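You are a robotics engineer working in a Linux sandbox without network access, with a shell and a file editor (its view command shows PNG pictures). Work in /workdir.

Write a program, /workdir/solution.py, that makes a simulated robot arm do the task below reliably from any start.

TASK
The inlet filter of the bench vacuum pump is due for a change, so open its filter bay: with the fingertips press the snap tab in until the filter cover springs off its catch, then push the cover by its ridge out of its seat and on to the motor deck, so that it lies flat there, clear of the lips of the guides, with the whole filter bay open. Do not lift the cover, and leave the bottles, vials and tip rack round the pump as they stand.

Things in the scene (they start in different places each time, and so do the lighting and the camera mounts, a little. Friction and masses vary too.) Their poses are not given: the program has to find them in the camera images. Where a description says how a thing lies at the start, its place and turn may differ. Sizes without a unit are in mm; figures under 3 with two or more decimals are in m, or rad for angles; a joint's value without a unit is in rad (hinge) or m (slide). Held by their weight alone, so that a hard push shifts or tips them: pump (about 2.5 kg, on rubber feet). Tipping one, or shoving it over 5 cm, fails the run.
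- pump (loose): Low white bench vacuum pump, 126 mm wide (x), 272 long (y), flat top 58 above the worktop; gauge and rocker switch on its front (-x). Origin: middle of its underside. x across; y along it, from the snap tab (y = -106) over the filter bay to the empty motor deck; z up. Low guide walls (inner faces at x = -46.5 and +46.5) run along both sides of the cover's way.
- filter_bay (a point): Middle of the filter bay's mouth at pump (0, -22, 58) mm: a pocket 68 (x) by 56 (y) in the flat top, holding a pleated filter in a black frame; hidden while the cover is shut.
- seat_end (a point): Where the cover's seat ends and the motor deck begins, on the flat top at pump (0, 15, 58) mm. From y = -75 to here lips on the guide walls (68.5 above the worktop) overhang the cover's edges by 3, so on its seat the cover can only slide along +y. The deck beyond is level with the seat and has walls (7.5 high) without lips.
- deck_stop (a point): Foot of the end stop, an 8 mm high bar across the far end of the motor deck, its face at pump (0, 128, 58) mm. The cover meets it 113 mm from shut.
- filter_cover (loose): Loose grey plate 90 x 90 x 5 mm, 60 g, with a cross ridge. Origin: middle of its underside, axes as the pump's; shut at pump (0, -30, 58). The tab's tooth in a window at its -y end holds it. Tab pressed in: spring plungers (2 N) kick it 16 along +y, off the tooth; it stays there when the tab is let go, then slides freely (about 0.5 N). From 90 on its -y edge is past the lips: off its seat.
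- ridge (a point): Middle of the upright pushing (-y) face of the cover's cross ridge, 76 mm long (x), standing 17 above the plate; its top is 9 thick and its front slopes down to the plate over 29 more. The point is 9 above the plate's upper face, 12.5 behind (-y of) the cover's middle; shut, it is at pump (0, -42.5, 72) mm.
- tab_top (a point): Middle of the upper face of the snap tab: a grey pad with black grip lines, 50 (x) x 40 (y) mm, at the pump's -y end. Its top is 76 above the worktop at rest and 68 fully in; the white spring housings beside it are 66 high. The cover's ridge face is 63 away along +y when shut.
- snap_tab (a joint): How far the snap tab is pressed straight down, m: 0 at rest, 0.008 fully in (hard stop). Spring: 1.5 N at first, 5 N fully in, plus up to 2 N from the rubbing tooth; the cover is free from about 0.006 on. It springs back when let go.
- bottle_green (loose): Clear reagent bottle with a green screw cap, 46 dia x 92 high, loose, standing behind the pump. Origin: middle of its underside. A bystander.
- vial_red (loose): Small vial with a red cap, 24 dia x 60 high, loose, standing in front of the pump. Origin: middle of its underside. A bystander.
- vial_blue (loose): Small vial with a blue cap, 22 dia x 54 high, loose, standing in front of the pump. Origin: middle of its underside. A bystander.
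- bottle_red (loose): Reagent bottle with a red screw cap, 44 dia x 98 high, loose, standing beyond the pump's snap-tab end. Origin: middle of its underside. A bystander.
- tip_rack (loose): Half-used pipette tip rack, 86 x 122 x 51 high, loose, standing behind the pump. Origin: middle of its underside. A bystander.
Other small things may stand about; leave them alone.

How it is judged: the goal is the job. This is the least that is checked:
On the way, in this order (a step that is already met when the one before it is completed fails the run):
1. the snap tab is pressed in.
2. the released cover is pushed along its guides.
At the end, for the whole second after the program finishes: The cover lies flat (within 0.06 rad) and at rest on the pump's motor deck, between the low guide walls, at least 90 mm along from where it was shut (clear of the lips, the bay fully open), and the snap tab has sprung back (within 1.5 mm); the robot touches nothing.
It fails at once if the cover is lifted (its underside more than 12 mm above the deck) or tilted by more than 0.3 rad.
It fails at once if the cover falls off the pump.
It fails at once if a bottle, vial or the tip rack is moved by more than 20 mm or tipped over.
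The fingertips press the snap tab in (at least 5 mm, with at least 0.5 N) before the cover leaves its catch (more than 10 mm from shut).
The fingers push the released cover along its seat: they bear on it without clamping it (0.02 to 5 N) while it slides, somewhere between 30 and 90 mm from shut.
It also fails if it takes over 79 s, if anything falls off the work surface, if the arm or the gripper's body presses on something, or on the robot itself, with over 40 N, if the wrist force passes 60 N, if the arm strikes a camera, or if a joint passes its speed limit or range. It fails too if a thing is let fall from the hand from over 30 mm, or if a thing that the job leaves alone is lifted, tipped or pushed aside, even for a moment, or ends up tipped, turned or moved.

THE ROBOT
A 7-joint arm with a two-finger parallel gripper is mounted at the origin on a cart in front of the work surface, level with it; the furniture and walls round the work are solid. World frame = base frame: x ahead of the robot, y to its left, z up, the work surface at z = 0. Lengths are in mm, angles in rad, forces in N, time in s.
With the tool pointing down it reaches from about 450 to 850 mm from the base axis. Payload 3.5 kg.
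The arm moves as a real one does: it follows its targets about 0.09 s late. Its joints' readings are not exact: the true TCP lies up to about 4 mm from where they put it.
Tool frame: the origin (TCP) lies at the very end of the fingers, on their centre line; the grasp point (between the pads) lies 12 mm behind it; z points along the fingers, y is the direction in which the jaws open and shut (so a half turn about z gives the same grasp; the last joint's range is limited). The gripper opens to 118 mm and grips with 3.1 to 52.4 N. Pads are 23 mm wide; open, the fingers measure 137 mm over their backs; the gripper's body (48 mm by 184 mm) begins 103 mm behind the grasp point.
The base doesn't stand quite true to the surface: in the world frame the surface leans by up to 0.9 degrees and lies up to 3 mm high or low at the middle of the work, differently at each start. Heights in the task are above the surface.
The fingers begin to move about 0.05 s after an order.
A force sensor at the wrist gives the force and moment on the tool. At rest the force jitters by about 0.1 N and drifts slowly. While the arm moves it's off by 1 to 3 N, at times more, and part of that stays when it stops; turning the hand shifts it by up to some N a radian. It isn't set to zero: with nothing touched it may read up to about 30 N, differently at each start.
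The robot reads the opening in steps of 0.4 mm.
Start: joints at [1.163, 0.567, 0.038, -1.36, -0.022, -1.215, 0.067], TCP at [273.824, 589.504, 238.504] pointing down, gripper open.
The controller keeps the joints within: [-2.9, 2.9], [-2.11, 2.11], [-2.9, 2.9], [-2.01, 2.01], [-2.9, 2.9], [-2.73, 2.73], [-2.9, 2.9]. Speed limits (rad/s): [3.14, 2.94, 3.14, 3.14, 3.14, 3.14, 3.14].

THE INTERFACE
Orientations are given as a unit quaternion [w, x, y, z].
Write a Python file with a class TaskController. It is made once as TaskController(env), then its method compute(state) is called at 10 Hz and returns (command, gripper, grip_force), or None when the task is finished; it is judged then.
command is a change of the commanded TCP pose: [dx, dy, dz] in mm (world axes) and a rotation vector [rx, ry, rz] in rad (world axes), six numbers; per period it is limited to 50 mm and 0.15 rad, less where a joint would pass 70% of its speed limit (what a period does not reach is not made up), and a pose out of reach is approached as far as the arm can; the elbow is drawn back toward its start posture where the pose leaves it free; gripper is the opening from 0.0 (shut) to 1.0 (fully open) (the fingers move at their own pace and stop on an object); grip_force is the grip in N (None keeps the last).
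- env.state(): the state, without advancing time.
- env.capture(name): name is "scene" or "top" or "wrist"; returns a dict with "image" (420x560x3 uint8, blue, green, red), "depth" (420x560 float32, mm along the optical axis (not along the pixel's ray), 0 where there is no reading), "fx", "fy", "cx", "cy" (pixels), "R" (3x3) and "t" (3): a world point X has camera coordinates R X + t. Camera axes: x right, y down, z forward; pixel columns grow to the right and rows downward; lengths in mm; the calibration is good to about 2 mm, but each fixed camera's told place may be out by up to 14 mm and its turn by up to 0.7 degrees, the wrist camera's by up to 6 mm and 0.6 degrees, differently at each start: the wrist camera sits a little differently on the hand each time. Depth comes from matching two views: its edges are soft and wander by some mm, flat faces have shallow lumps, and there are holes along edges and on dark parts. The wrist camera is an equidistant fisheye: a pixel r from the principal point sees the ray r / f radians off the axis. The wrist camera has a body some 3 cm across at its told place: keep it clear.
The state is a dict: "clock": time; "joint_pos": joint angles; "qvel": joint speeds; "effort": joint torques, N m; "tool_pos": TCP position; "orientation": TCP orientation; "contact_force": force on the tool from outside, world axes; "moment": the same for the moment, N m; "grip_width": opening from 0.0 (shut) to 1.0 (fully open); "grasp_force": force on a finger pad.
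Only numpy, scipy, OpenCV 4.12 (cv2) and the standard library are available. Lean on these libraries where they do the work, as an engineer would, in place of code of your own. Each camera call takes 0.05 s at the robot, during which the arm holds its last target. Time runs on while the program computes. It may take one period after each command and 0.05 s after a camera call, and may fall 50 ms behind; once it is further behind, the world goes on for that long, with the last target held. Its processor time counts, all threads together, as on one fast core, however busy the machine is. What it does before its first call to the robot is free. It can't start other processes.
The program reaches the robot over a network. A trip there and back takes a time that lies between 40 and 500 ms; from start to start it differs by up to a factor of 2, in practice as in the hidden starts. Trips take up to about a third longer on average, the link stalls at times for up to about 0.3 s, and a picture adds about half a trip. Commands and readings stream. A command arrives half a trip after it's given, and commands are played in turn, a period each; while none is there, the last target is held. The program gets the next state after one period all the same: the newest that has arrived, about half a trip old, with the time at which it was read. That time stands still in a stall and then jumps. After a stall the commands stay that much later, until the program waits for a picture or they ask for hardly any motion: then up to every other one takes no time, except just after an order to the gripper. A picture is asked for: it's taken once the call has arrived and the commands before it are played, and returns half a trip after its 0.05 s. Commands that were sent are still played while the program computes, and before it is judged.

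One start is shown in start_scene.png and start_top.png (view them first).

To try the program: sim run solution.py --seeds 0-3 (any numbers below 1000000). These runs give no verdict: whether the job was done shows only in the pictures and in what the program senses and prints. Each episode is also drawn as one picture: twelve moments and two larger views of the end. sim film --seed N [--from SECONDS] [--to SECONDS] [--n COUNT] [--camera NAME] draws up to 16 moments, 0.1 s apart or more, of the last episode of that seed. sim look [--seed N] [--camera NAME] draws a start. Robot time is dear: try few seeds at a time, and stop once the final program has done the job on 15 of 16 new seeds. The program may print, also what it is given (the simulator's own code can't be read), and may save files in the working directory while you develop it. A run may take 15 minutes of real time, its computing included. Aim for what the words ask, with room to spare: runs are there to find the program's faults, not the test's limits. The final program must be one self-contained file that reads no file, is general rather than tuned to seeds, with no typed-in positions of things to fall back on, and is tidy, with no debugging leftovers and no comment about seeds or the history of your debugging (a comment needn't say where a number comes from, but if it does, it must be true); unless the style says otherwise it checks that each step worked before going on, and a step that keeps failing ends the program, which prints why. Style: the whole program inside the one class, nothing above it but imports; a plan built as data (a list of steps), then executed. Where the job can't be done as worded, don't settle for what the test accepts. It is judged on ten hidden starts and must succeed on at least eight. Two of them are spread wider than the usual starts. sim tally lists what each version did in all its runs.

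View /workdir/start_scene.png

View /workdir/start_top.png

```bash
cd /workdir; ls -la; sim --help; sim run --help; sim look --help; sim film --help; nproc; python3 -V
```

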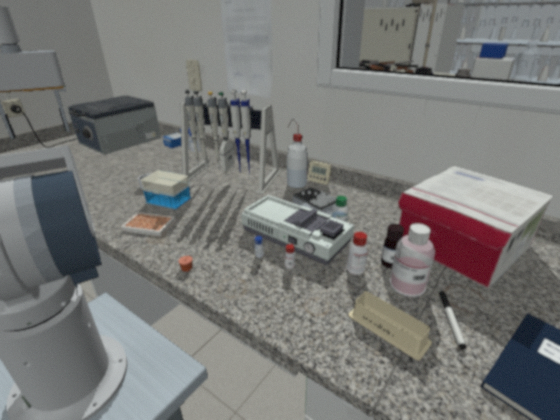

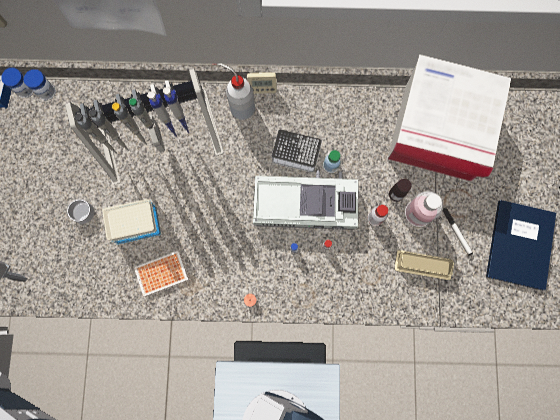

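```text
total 832
drwxr-xr-x  3 agent agent   4096 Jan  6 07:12 .
drwxr-xr-x 23 root  root    4096 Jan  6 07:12 ..
drwxr-xr-x  2 agent agent   4096 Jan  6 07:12 pics
-rw-r--r--  1 agent agent 355760 Jan  1  1970 start_scene.png
-rw-r--r--  1 agent agent 479320 Jan  1  1970 start_top.png
usage: sim [-h] {run,look,film,tally} ...

positional arguments:
  {run,look,film,tally}

options:
  -h, --help            show this help message and exit
usage: sim run [-h] [--seeds SEEDS] [--film] program

positional arguments:
  program

options:
  -h, --help     show this help message and exit
  --seeds SEEDS
  --film
usage: sim look [-h] [--seed SEED] [--camera CAMERA]

options:
  -h, --help       show this help message and exit
  --seed SEED
  --camera CAMERA
usage: sim film [-h] [--seed SEED] [--from START] [--to STOP] [--n N]
                [--camera CAMERA]

options:
  -h, --help       show this help message and exit
  --seed SEED
  --from START
  --to STOP
  --n N
  --camera CAMERA
4
Python 3.13.15
```

```bash
cd /workdir; mkdir -p dev data; cat > dev/probe.py <<'E'
import numpy as np, pickle, time, os
class TaskController:
    def __init__(s, env):
        s.env=env; s.n=0
    def compute(s, st):
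        d={'state':st}
        for c in ('top','scene','wrist'):
            d[c]=s.env.capture(c)
            print(c,{k:np.round(v,3).tolist() for k,v in d[c].items() if k not in('image','depth')}, s.env.state()['clock'])
        print(st)
        pickle.dump(d,open('/workdir/data/p_%d.pkl'%(time.time()*1000),'wb'))
        return None
E
time sim run dev/probe.py --seeds 0-3; ls data pics; sim look --seed 1 --camera wrist
```

```text
seed 0: ran (3.5 s)
  peaks (forces smoothed over 0.04 s; joint_speed as a share of its limit): {'wrist_N': 0.1, 'joint_speed': 0.0}
  printed:
    top {'fx': 522.822, 'fy': 522.822, 'cx': 284.449, 'cy': 212.172, 'R': [[-0.01, -1.0, -0.008], [-0.977, 0.011, -0.214], [0.214, 0.006, -0.977]], 't': [9.744, 554.214, 1275.013]} 0.5083
    scene {'fx': 343.938, 'fy': 343.938, 'cx': 280.385, 'cy': 210.077, 'R': [[0.595, -0.802, -0.042], [-0.406, -0.255, -0.878], [0.693, 0.54, -0.478]], 't': [-330.961, 273.826, 569.862]} 1.2667
    wrist {'fx': 325.192, 'fy': 325.192, 'cx': 278.989, 'cy': 211.114, 'R': [[0.907, -0.422, -0.001], [-0.407, -0.877, 0.256], [-0.108, -0.232, -0.967]], 't': [-25.41, 594.25, 594.523]} 1.9833
    {'clock': 0.0, 'joint_pos': array([ 1.16280141,  0.56744014,  0.03861356, -1.36060723, -0.022014  ,
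           -1.21530106,  0.06700292]), 'qvel': array([-0.00132987, -0.00048906, -0.00089214, -0.00082565,  0.00049733,
            0.00316005,  0.00019204]), 'effort': array([-1.17969096e-01, -5.49072394e+01, -1.75600016e+00,  1.51849899e+01,
           -5.79128748e-01, -1.84902362e-02,  2.22841948e-02]), 'tool_pos': array([273.63432852, 589.28940477, 237.76113855]), 'orientation': array([ 3.47190779e-04,  8.42963285e-01,  5.37970676e-01, -5.74920206e-04]), 'contact_force': array([  6.94374533,  13.59592386, -22.78912229]), 'moment': array([ 0.31703184, -0.40526495, -0.14873518]), 'grasp_force': 0.0, 'grip_width': 1.0009752374491179}
seed 1: ran (3.3 s)
  peaks (forces smoothed over 0.04 s; joint_speed as a share of its limit): {'wrist_N': 0.1, 'joint_speed': 0.0}
  printed:
    top {'fx': 522.822, 'fy': 522.822, 'cx': 284.449, 'cy': 212.172, 'R': [[-0.019, -1.0, -0.001], [-0.984, 0.019, -0.179], [0.179, -0.002, -0.984]], 't': [7.81, 512.465, 1282.649]} 0.45
    scene {'fx': 343.938, 'fy': 343.938, 'cx': 280.385, 'cy': 210.077, 'R': [[0.605, -0.796, -0.013], [-0.393, -0.285, -0.874], [0.692, 0.534, -0.486]], 't': [-337.045, 279.052, 541.414]} 1.15
    wrist {'fx': 325.192, 'fy': 325.192, 'cx': 278.989, 'cy': 211.114, 'R': [[0.907, -0.422, -0.001], [-0.407, -0.877, 0.256], [-0.108, -0.232, -0.967]], 't': [-25.406, 594.247, 594.519]} 1.8167
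    {'clock': 0.0, 'joint_pos': array([ 1.16281617,  0.56743109,  0.03861522, -1.36061306, -0.02201059,
           -1.21530046,  0.0669993 ]), 'qvel': array([-0.00110322, -0.00011615,  0.00138148,  0.00134001,  0.00072883,
            0.00064057,  0.00078702]), 'effort': array([-5.07876425e-01, -5.42004780e+01, -1.81037745e+00,  1.53247524e+01,
           -5.76177741e-01,  1.94752059e-02,  2.19193559e-02]), 'tool_pos': array([273.62295565, 589.29229073, 237.76462786]), 'orientation': array([ 3.44531658e-04,  8.42958254e-01,  5.37978563e-01, -5.74483830e-04]), 'contact_force': array([  2.09373946, -12.78311205,  -5.87167323]), 'moment': array([-0.13225804,  0.03952894, -0.16343538]), 'grasp_force': 0.0, 'grip_width': 1.0009752374491179}
seed 2: ran (3.39 s)
  peaks (forces smoothed over 0.04 s; joint_speed as a share of its limit): {'wrist_N': 0.12, 'joint_speed': 0.0}
  printed:
    top {'fx': 522.822, 'fy': 522.822, 'cx': 284.449, 'cy': 212.172, 'R': [[-0.026, -0.999, -0.021], [-0.976, 0.03, -0.215], [0.216, 0.015, -0.976]], 't': [9.355, 540.904, 1300.982]} 0.4833
    scene {'fx': 343.938, 'fy': 343.938, 'cx': 280.385, 'cy': 210.077, 'R': [[0.606, -0.796, -0.009], [-0.385, -0.283, -0.878], [0.696, 0.535, -0.478]], 't': [-333.753, 255.118, 569.083]} 1.1833
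    wrist {'fx': 325.192, 'fy': 325.192, 'cx': 278.989, 'cy': 211.114, 'R': [[0.907, -0.422, -0.001], [-0.407, -0.877, 0.256], [-0.108, -0.232, -0.967]], 't': [-25.413, 594.26, 594.513]} 1.8667
    {'clock': 0.0, 'joint_pos': array([ 1.16280282,  0.56744433,  0.03861101, -1.36060668, -0.02201633,
           -1.21529321,  0.0670007 ]), 'qvel': array([ 8.27603335e-04,  4.65567196e-04,  8.57905062e-04, -1.06936502e-03,
            8.91804057e-04,  8.53042028e-04, -3.80688741e-05]), 'effort': array([-2.36696390e-02, -5.50578094e+01, -1.76184177e+00,  1.51589696e+01,
           -5.67770924e-01, -2.32369771e-02, -3.89574001e-03]), 'tool_pos': array([273.63644043, 589.29134235, 237.75885439]), 'orientation': array([ 3.47317767e-04,  8.42962674e-01,  5.37971636e-01, -5.72238989e-04]), 'contact_force': array([ -0.51693039,  -5.01773826, -19.50956401]), 'moment': array([ 0.1947155 ,  0.26113921, -0.07472789]), 'grasp_force': 0.0, 'grip_width': 1.0009752374491179}
seed 3: ran (2.88 s)
  peaks (forces smoothed over 0.04 s; joint_speed as a share of its limit): {'wrist_N': 0.02, 'joint_speed': 0.0}
  printed:
    top {'fx': 522.822, 'fy': 522.822, 'cx': 284.449, 'cy': 212.172, 'R': [[0.019, -1.0, 0.001], [-0.977, -0.019, -0.212], [0.212, 0.003, -0.977]], 't': [-23.637, 530.984, 1291.602]} 0.3833
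    scene {'fx': 343.938, 'fy': 343.938, 'cx': 280.385, 'cy': 210.077, 'R': [[0.634, -0.772, 0.033], [-0.343, -0.319, -0.884], [0.693, 0.549, -0.467]], 't': [-331.006, 250.08, 556.289]} 0.8833
    wrist {'fx': 325.192, 'fy': 325.192, 'cx': 278.989, 'cy': 211.114, 'R': [[0.907, -0.422, -0.001], [-0.407, -0.876, 0.257], [-0.109, -0.233, -0.966]], 't': [-25.425, 593.94, 594.436]} 1.4083
    {'clock': 0.0, 'joint_pos': array([ 1.16278363,  0.56744978,  0.03859715, -1.36060728, -0.02201554,
           -1.21529607,  0.06700119]), 'qvel': array([ 7.84324445e-05,  6.82410426e-04, -2.92863941e-04,  2.13782506e-04,
            2.12135389e-04, -1.74202667e-03,  2.54584668e-04]), 'effort': array([ 5.32177501e-01, -3.95722572e+01, -1.55965134e+00,  1.51425298e+01,
           -5.41251785e-01, -5.73650363e-03,  2.69345224e-02]), 'tool_pos': array([273.65376268, 589.28055795, 237.75580866]), 'orientation': array([ 3.52646233e-04,  8.42971179e-01,  5.37958304e-01, -5.74026105e-04]), 'contact_force': array([ 6.36314957, -0.13080828,  0.38871455]), 'moment': array([-0.0034369 , -0.08931956, -0.05158383]), 'grasp_force': 0.0, 'grip_width': 1.0009752374491179}
4 run
data:
p_1799219556416.pkl
p_1799219556512.pkl
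p_1799219556567.pkl
p_1799219556589.pkl

pics:
picture: /workdir/pics/look_1.png

real	0m8.064s
user	0m0.027s
sys	0m0.000s
```

```bash
cd /workdir; sim run dev/probe.py --seeds 4-15 >/dev/null; ls data pics; cat > dev/v.py <<'E'
import pickle,glob,cv2,numpy as np
fs=sorted(glob.glob('data/p_*.pkl'))
ims=[]
for f in fs:
    d=pickle.load(open(f,'rb')); ims.append(d['top']['image'][90:330,150:450])
cv2.imwrite('pics/a.png',np.vstack([np.hstack(ims[i:i+4]) for i in range(0,16,4)]))
d=pickle.load(open(fs[0],'rb'))
t=d['top']; 
dep=t['depth']; v,u=np.mgrid[:420,:560]
P=np.stack([(u-t['cx'])/t['fx']*dep,(v-t['cy'])/t['fy']*dep,dep],-1); W=(P-t['t'])@t['R']
h=cv2.applyColorMap(np.clip((W[...,2]+10)*2,0,255).astype(np.uint8),cv2.COLORMAP_TURBO); h[dep==0]=0
cv2.imwrite('pics/b.png',np.vstack([cv2.resize(x[120:290,200:420],None,fx=4,fy=4,interpolation=cv2.INTER_CUBIC) for x in (t['image'],h)]))
E
python3 dev/v.py
```

View /workdir/pics/a.png

View /workdir/pics/b.png

View /workdir/pics/look_1.png

```text
data:
p_1799219556416.pkl
p_1799219556512.pkl
p_1799219556567.pkl
p_1799219556589.pkl
p_1799219574012.pkl
p_1799219574073.pkl
p_1799219574197.pkl
p_1799219574335.pkl
p_1799219579874.pkl
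p_1799219580333.pkl
p_1799219580369.pkl
p_1799219580772.pkl
p_1799219585693.pkl
p_1799219585769.pkl
p_1799219586363.pkl
p_1799219587854.pkl

pics:
look_1.png
```

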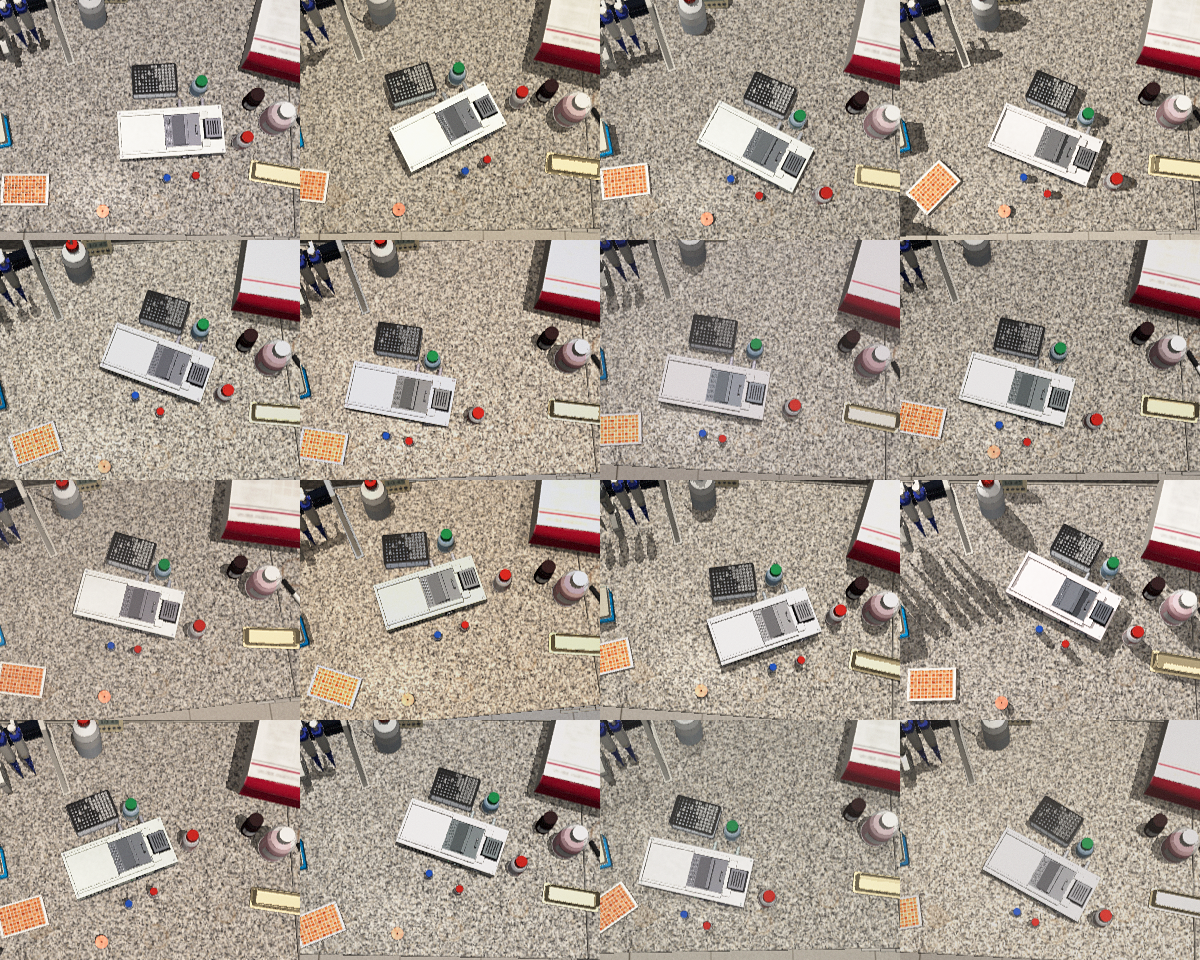

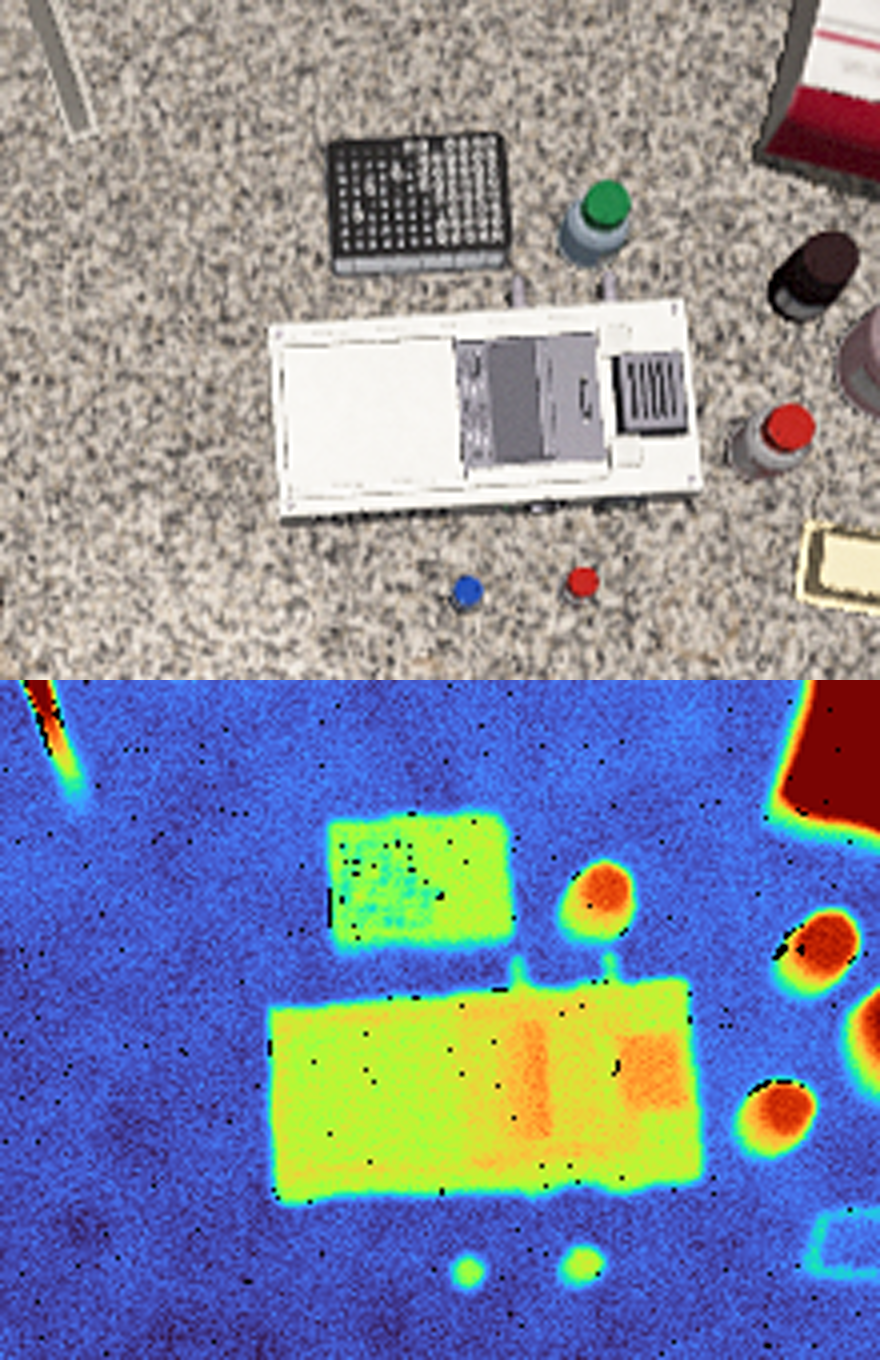

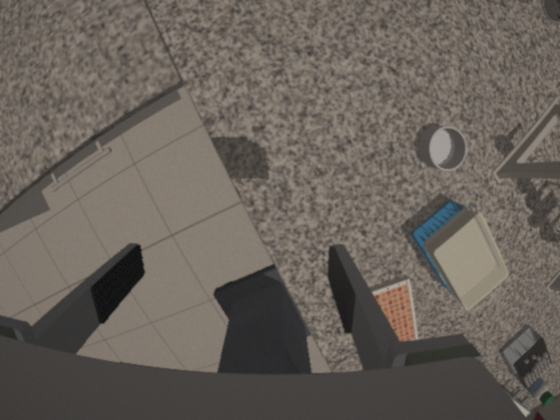

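```bash
cd /workdir; cat > dev/v2.py <<'E'
import pickle,glob,cv2,numpy as np
fs=sorted(glob.glob('data/p_*.pkl'))
M=np.zeros((300,400),np.float32)
for f in fs:
    t=pickle.load(open(f,'rb'))['top']
    dep=t['depth']; v,u=np.mgrid[:420,:560]
    P=np.stack([(u-t['cx'])/t['fx']*dep,(v-t['cy'])/t['fy']*dep,dep],-1); W=((P-t['t'])@t['R'])[dep>0]
    r=((1200-W[:,0])/4).astype(int); c=((800-W[:,1])/4).astype(int); ok=(r>=0)&(r<300)&(c>=0)&(c<400)
    np.maximum.at(M,(r[ok],c[ok]),W[ok,2])
im=cv2.resize(cv2.applyColorMap(np.clip(M/350*255,0,255).astype(np.uint8),cv2.COLORMAP_TURBO),None,fx=3,fy=3,interpolation=0)
for r in range(10,300,15):
  for c in range(10,400,15):
    m=M[r-7:r+8,c-7:c+8].max()
    if m>100: cv2.putText(im,'%d'%m,(c*3-12,r*3),0,.4,(255,255,255))
for x in range(0,1200,200): cv2.putText(im,'x%d'%x,(0,(1200-x)*3//4),0,.5,(0,255,255))
for y in range(-600,800,200): cv2.putText(im,'|y%d'%y,((800-y)*3//4,890),0,.5,(0,255,255))
cv2.imwrite('pics/a.png',im)
E
python3 dev/v2.py
```

View /workdir/pics/a.png

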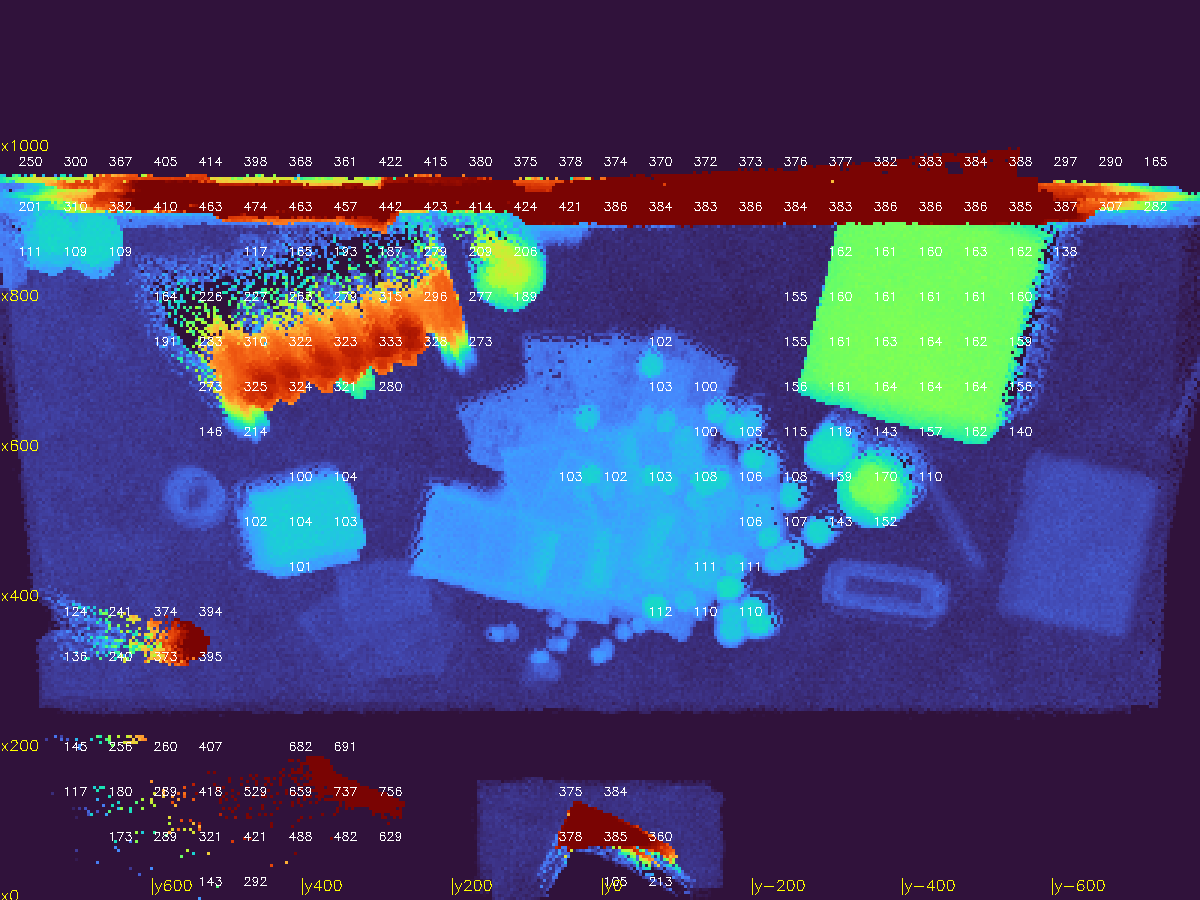

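```bash
cd /workdir; cat > dev/probe2.py <<'E'
import numpy as np, pickle, time, cv2
from scipy.spatial.transform import Rotation as Rot
def cloud(c):
    dep=c['depth']; v,u=np.mgrid[:420,:560]
    P=np.stack([(u-c['cx'])/c['fx']*dep,(v-c['cy'])/c['fy']*dep,dep],-1); return ((P-c['t'])@c['R'])[dep>0], c['image'][dep>0].mean(1)
def find(c):
    W,g=cloud(c)
    m=(abs(W[:,2])<25)&(W[:,0]>300)&(W[:,0]<850)&(abs(W[:,1])<500)
    Q=W[m][::7]
    for tol in (25,8,5):
        A=np.c_[Q[:,:2],np.ones(len(Q))]; pl=np.linalg.lstsq(A,Q[:,2],rcond=None)[0]; Q=Q[abs(A@pl-Q[:,2])<tol]
    h=W[:,2]-W[:,:2]@pl[:2]-pl[2]
    k=(h>50)&(h<88)
    G=np.zeros((200,300),np.uint8); i=((W[k,0]-200)/4).astype(int); j=((W[k,1]+600)/4).astype(int); ok=(i>=0)&(i<200)&(j>=0)&(j<300)
    G[i[ok],j[ok]]=1
    G=cv2.morphologyEx(cv2.morphologyEx(G,cv2.MORPH_CLOSE,np.ones((2,2))),cv2.MORPH_OPEN,np.ones((15,15)))
    n,l,s,_=cv2.connectedComponentsWithStats(G); b=1+np.argmax(s[1:,4])
    p=np.argwhere(l==b)*4.+[202,-598]; ctr=p.mean(0); ax=np.linalg.svd(p-ctr,full_matrices=False)[2][0]; ax*=np.sign(ax[1])
    return ctr,ax,pl
class TaskController:
    def __init__(s, env):
        s.env=env; s.g=s.run(); s.grip=1.; s.log=[]; s.d={}
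    def compute(s, st):
        s.st=st; s.log.append(st)
        c=next(s.g,None)
        if c is None:
            s.d['log']=s.log
            pickle.dump(s.d,open('/workdir/data/q_%d.pkl'%(time.time()*1e6),'wb')); return None
        return c,s.grip,10.
    def move(s,p,R,v=250):
        p0,R0=s.p,s.R; rv=(R*R0.inv()).as_rotvec(); n=int(max(3,np.linalg.norm(p-p0)/v*15,np.linalg.norm(rv)*20))
        for k in range(1,n+1):
            u=k/n; u=u*u*(3-2*u); q=p0+(p-p0)*u; Q=Rot.from_rotvec(rv*u)*R0
            yield np.r_[q-s.p,(Q*s.R.inv()).as_rotvec()]; s.p,s.R=q,Q
    def look(s,name):
        for _ in range(4): yield np.zeros(6)
        s.d[name]=s.env.capture('wrist'); st=s.env.state(); s.d[name+'_st']=st; print(name,round(st['clock'],2),np.round(st['tool_pos']-s.p,2),np.round(st['joint_pos'],2),np.round(st['contact_force'],1))
    def run(s):
        s.p=s.st['tool_pos'].copy(); s.R=Rot.from_quat(s.st['orientation'],scalar_first=True)
        s.d['top']=s.env.capture('top'); ctr,ax,pl=find(s.d['top']); s.d['pose']=(ctr,ax,pl)
        R=Rot.from_matrix(np.array([[*ax,0],[ax[1],-ax[0],0],[0,0,-1]]).T)
        yield from s.move(np.r_[ctr-60*ax,230],R)
        yield from s.look('a')
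        s.grip=0.
        yield from s.move(np.r_[ctr-106*ax,160],R)
        for _ in range(8): yield np.zeros(6)
        yield from s.look('b')
        yield from s.move(np.r_[ctr-106*ax,105],R,80)
        yield from s.look('c')
        yield from s.move(np.r_[ctr-106*ax,95],R,5)
        yield from s.look('d')
        yield from s.move(np.r_[ctr+40*ax,105],R,40)
        yield from s.look('e')
E
cat > dev/v3.py <<'E'
import sys; sys.path.insert(0,'dev')
from probe2 import *; import glob
for f in sorted(glob.glob('data/p_*.pkl')):
    ctr,ax,pl=find(pickle.load(open(f,'rb'))['top'])
    print(ctr.round(), round(np.degrees(np.arctan2(-ax[0],ax[1]))), [round(np.linalg.norm(ctr+y*ax)) for y in(-106,-50,0,50)], np.degrees(pl[:2]).round(2), round(pl@[*ctr,1],1))
E
python3 dev/v3.py; sim run dev/probe2.py --seeds 0-1
```

```text
[ 511. -103.] 5 [560, 537, 521, 509] [ 0.55 -0.26] 2.7
[505. -30.] 25 [564, 532, 506, 484] [-0.93  0.49] -10.3
[497. -44.] -29 [466, 480, 499, 521] [-0.27  0.53] 10.4
[486. -28.] -23 [462, 472, 486, 505] [0.28 0.81] 5.4
[550. -68.] -25 [531, 541, 554, 571] [-0.82 -0.09] -10.3
[467.  83.] -12 [445, 458, 475, 496] [-0.21  0.76] -7.3
[462.  33.] -7 [456, 457, 463, 475] [-0.61 -0.22] 9.0
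[466.  19.] -16 [445, 453, 466, 484] [0.91 0.76] 2.3
[539.  -6.] -21 [512, 524, 539, 559] [-0.77  0.91] -2.3
[576. -10.] 13 [610, 590, 576, 566] [-0.45 -0.11] 6.1
[499. -64.] 22 [563, 530, 503, 481] [-0.6  -0.37] -0.5
[565. -72.] -27 [542, 554, 569, 589] [-0.14 -0.33] -6.5
[515.  50.] 20 [555, 533, 518, 507] [ 0.3  -0.41] 0.2
[560. -49.] -19 [546, 552, 562, 577] [ 0.86 -0.08] 1.2
[464. 110.] -14 [438, 456, 477, 502] [-0.1  0.4] 8.7
[463. -13.] -26 [430, 445, 463, 486] [-0.27  0.93] -2.2
seed 0: ran (22.89 s)
  peaks (forces smoothed over 0.04 s; joint_speed as a share of its limit): {'wrist_N': 1.62, 'joint_speed': 0.19}
  printed:
    a 5.97 [1.22 0.31 0.65] [ 0.1   0.34 -0.3  -1.79  0.12 -1.03 -1.32] [  7.8  13.4 -22.4]
    b 8.47 [0.25 0.04 0.79] [-0.01  0.41 -0.3  -1.9   0.16 -0.85 -1.45] [  7.5  13.6 -22.7]
    c 10.6 [0.13 0.18 0.56] [-0.02  0.5  -0.28 -1.96  0.21 -0.71 -1.49] [  7.6  13.6 -22.5]
    d 14.71 [0.22 0.23 0.7 ] [-0.02  0.52 -0.28 -1.96  0.22 -0.69 -1.5 ] [  7.5  13.6 -22.7]
    e 21.38 [0.39 1.68 0.19] [ 0.23  0.56 -0.26 -1.83  0.2  -0.77 -1.2 ] [  7.2  13.6 -22.5]
seed 1: ran (22.54 s)
  peaks (forces smoothed over 0.04 s; joint_speed as a share of its limit): {'wrist_N': 1.45, 'joint_speed': 0.27}
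  printed:
    a 6.01 [0.39 0.26 0.48] [-0.03  0.4  -0.09 -1.67  0.04 -1.07 -2.15] [ 4.1 -8.7 -5.8]
    b 8.45 [0.21 0.28 0.74] [-0.12  0.51 -0.06 -1.69  0.04 -0.94 -2.22] [ 4.4 -8.8 -5.8]
    c 10.57 [0.24 0.22 0.44] [-0.13  0.58 -0.05 -1.74  0.04 -0.82 -2.22] [ 4.2 -8.8 -5.9]
    d 14.62 [0.19 0.21 0.7 ] [-0.14  0.59 -0.05 -1.75  0.04 -0.8  -2.21] [ 4.3 -8.7 -5.9]
    e 21.06 [0.19 0.18 0.75] [ 0.15  0.48 -0.09 -1.94  0.07 -0.72 -2.  ] [ 4.3 -8.9 -5.8]
seed 0 drawn, picture: /workdir/pics/film_18_0.png
seed 1 drawn, picture: /workdir/pics/film_18_1.png
2 run
```

```bash
cd /workdir; cat > dev/v4.py <<'E'
import pickle,glob,cv2,numpy as np
from scipy.spatial.transform import Rotation as Rot
from scipy.optimize import least_squares
np.set_printoptions(suppress=True,precision=2,linewidth=150)
ds=[pickle.load(open(f,'rb')) for f in sorted(glob.glob('data/q_*.pkl'))]
d=ds[0]
def dv(c):
    h=cv2.applyColorMap(np.clip((c['depth']-100)/350*255,0,255).astype(np.uint8),cv2.COLORMAP_TURBO); h[c['depth']==0]=0; return h
cv2.imwrite('pics/a.png',np.vstack([np.hstack([d[k]['image'],dv(d[k]),ds[1][k]['image']]) for k in 'abce']))
L=[s for d in ds for s in d['log'][::4]]
def fk(q,p):
    R=Rot.identity(); x=np.zeros(3)
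    for ax,sg,qi,off in zip('zyzyzyz',[1,1,1,-1,1,-1,1],q,[(0,0,p[0]),(0,0,0),(0,0,p[1]),(p[4],0,0),(p[5],0,p[2]),(0,0,0),(0,0,p[3])]):
        x=x+R.apply(off) if ax=='y' else x
        R=R*Rot.from_euler(ax,sg*qi)
        x=x+R.apply(off) if ax=='z' else x
    return x
r=least_squares(lambda p:np.concatenate([fk(s['joint_pos'],p)-s['tool_pos'] for s in L]),[340,400,400,300,0,0]);print(r.x,np.abs(r.fun).max())
for d in ds:
    print(d['pose'])
for s in d['log'][::3]: print(round(s['clock'],2),s['tool_pos'],s['contact_force'],round(s['grip_width'],3))
E
python3 dev/v4.py
```

View /workdir/pics/a.png

View /workdir/pics/film_18_0.png

```text
[-7693.     412.58   425.44 -7783.08    32.16    24.56] 55.17029063500908
(array([496.58, -43.8 ]), array([0.48, 0.88]), array([-0.  ,  0.01, 13.2 ]))
(array([505.  , -29.52]), array([-0.43,  0.9 ]), array([-0.02,  0.01, -1.84]))
0.0 [273.62 589.29 237.76] [  2.09 -12.78  -5.87] 1.001
0.74 [273.65 589.34 238.5 ] [  2.1  -12.84  -5.72] 1.001
1.01 [273.65 589.35 238.67] [  1.95 -12.85  -5.68] 1.001
1.26 [275.52 583.02 239.95] [  2.26 -12.62  -6.14] 1.001
1.58 [285.48 558.92 238.36] [  1.85 -11.24  -6.92] 1.001
1.89 [300.9  519.06 238.11] [  1.88 -12.22  -4.38] 1.001
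2.24 [323.75 459.21 237.55] [  4.98 -10.74  -6.94] 1.001
2.55 [347.62 396.65 236.92] [  2.8  -11.    -7.08] 1.001
2.85 [373.07 329.9  236.21] [  4.02 -11.56  -5.85] 1.001
3.11 [395.92 269.89 235.54] [  4.21 -12.41  -6.19] 1.001
3.45 [426.33 190.04 234.62] [  3.54 -10.34  -4.55] 1.001
3.75 [448.78 121.24 234.34] [ 6.02 -9.96 -5.98] 1.001
4.02 [470.98  65.94 233.3 ] [ 3.32 -9.39 -7.13] 1.001
4.27 [489.19  19.13 232.81] [  5.71 -10.06  -5.53] 1.001
4.64 [509.93 -41.7  232.65] [ 5.68 -9.73 -5.6 ] 1.001
4.9 [520.45 -68.04 232.39] [ 3.9  -9.2  -5.77] 1.001
6.11 [531.08 -83.5  230.48] [ 4.05 -8.64 -5.71] 1.001
6.38 [531.08 -83.52 230.48] [ 4.02 -8.65 -5.85] 1.001
6.72 [ 541.43 -100.38  207.85] [  2.2  -11.23  -3.9 ] 0.561
7.02 [ 550.62 -126.64  160.81] [ 4.29 -9.38 -6.78] 0.026
7.3 [ 550.62 -124.84  159.35] [ 4.1  -9.27 -6.09] 0.003
7.59 [ 550.68 -124.6   160.44] [ 3.96 -8.9  -5.87] 0.003
8.62 [ 550.62 -125.06  160.75] [ 4.41 -8.95 -5.72] 0.003
8.92 [ 550.73 -125.13  160.74] [ 3.85 -8.69 -5.72] 0.003
9.22 [ 551.38 -125.27  150.68] [ 4.66 -8.73 -4.73] 0.003
9.55 [ 550.46 -125.68  122.09] [ 4.53 -8.06 -5.33] 0.003
9.82 [ 550.51 -125.75  108.27] [ 4.64 -8.61 -5.44] 0.003
10.85 [ 550.65 -125.08  105.44] [ 4.12 -8.8  -5.83] 0.003
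11.16 [ 550.64 -125.08  105.44] [ 4.64 -8.91 -5.83] 0.003
11.47 [ 550.47 -124.74  105.  ] [ 4.38 -9.04 -6.03] 0.003
11.78 [ 551.04 -124.85  104.96] [ 4.32 -8.79 -5.84] 0.003
12.01 [ 550.75 -124.69  104.45] [ 4.51 -9.21 -5.82] 0.003
12.36 [ 550.7  -124.89  102.36] [ 4.36 -8.87 -5.82] 0.003
12.64 [ 550.63 -125.04  100.71] [ 4.19 -8.81 -5.52] 0.003
12.95 [ 550.62 -125.08   99.25] [ 4.27 -8.6  -5.26] 0.003
13.28 [ 550.61 -125.09   97.81] [ 4.4  -8.56 -5.67] 0.003
13.57 [ 550.61 -125.09   96.74] [ 4.19 -8.81 -5.57] 0.003
13.84 [ 550.6  -125.08   95.86] [ 4.33 -8.77 -6.01] 0.003
14.82 [ 550.6  -125.09   95.7 ] [ 4.26 -8.86 -5.71] 0.003
14.99 [ 550.6  -125.09   95.7 ] [ 4.29 -8.6  -5.77] 0.003
15.42 [ 549.53 -124.93   95.01] [ 4.47 -8.9  -5.72] 0.003
15.68 [ 548.25 -124.05   94.17] [ 4.11 -8.79 -6.37] 0.003
16.02 [ 546.81 -116.39   95.86] [ 3.9  -8.77 -5.79] 0.003
16.31 [ 544.35 -109.41   96.59] [ 4.43 -8.24 -5.77] 0.003
16.58 [ 540.57 -103.43   97.34] [ 3.95 -8.92 -6.18] 0.003
16.9 [535.99 -94.14  98.09] [ 4.71 -9.09 -6.01] 0.003
17.23 [530.87 -83.42  98.91] [ 4.33 -8.67 -6.8 ] 0.003
17.5 [526.28 -73.76  99.64] [ 4.53 -8.62 -6.13] 0.003
17.82 [520.69 -61.96 100.53] [ 4.46 -8.62 -5.96] 0.003
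18.07 [516.49 -53.12 101.21] [ 4.8  -8.31 -5.38] 0.003
18.43 [510.38 -40.22 102.18] [ 4.26 -8.77 -5.54] 0.003
18.73 [505.49 -29.92 102.96] [ 4.47 -9.62 -5.44] 0.003
19.02 [500.97 -20.37 103.68] [ 4.14 -8.81 -5.56] 0.003
19.31 [497.13 -12.27 104.3 ] [ 4.62 -9.24 -6.  ] 0.003
19.61 [493.65  -4.94 104.85] [ 3.97 -9.08 -5.85] 0.003
19.93 [490.78   1.11 105.31] [ 4.22 -9.13 -6.24] 0.003
20.21 [489.02   4.81 105.59] [ 4.13 -8.45 -5.68] 0.003
```

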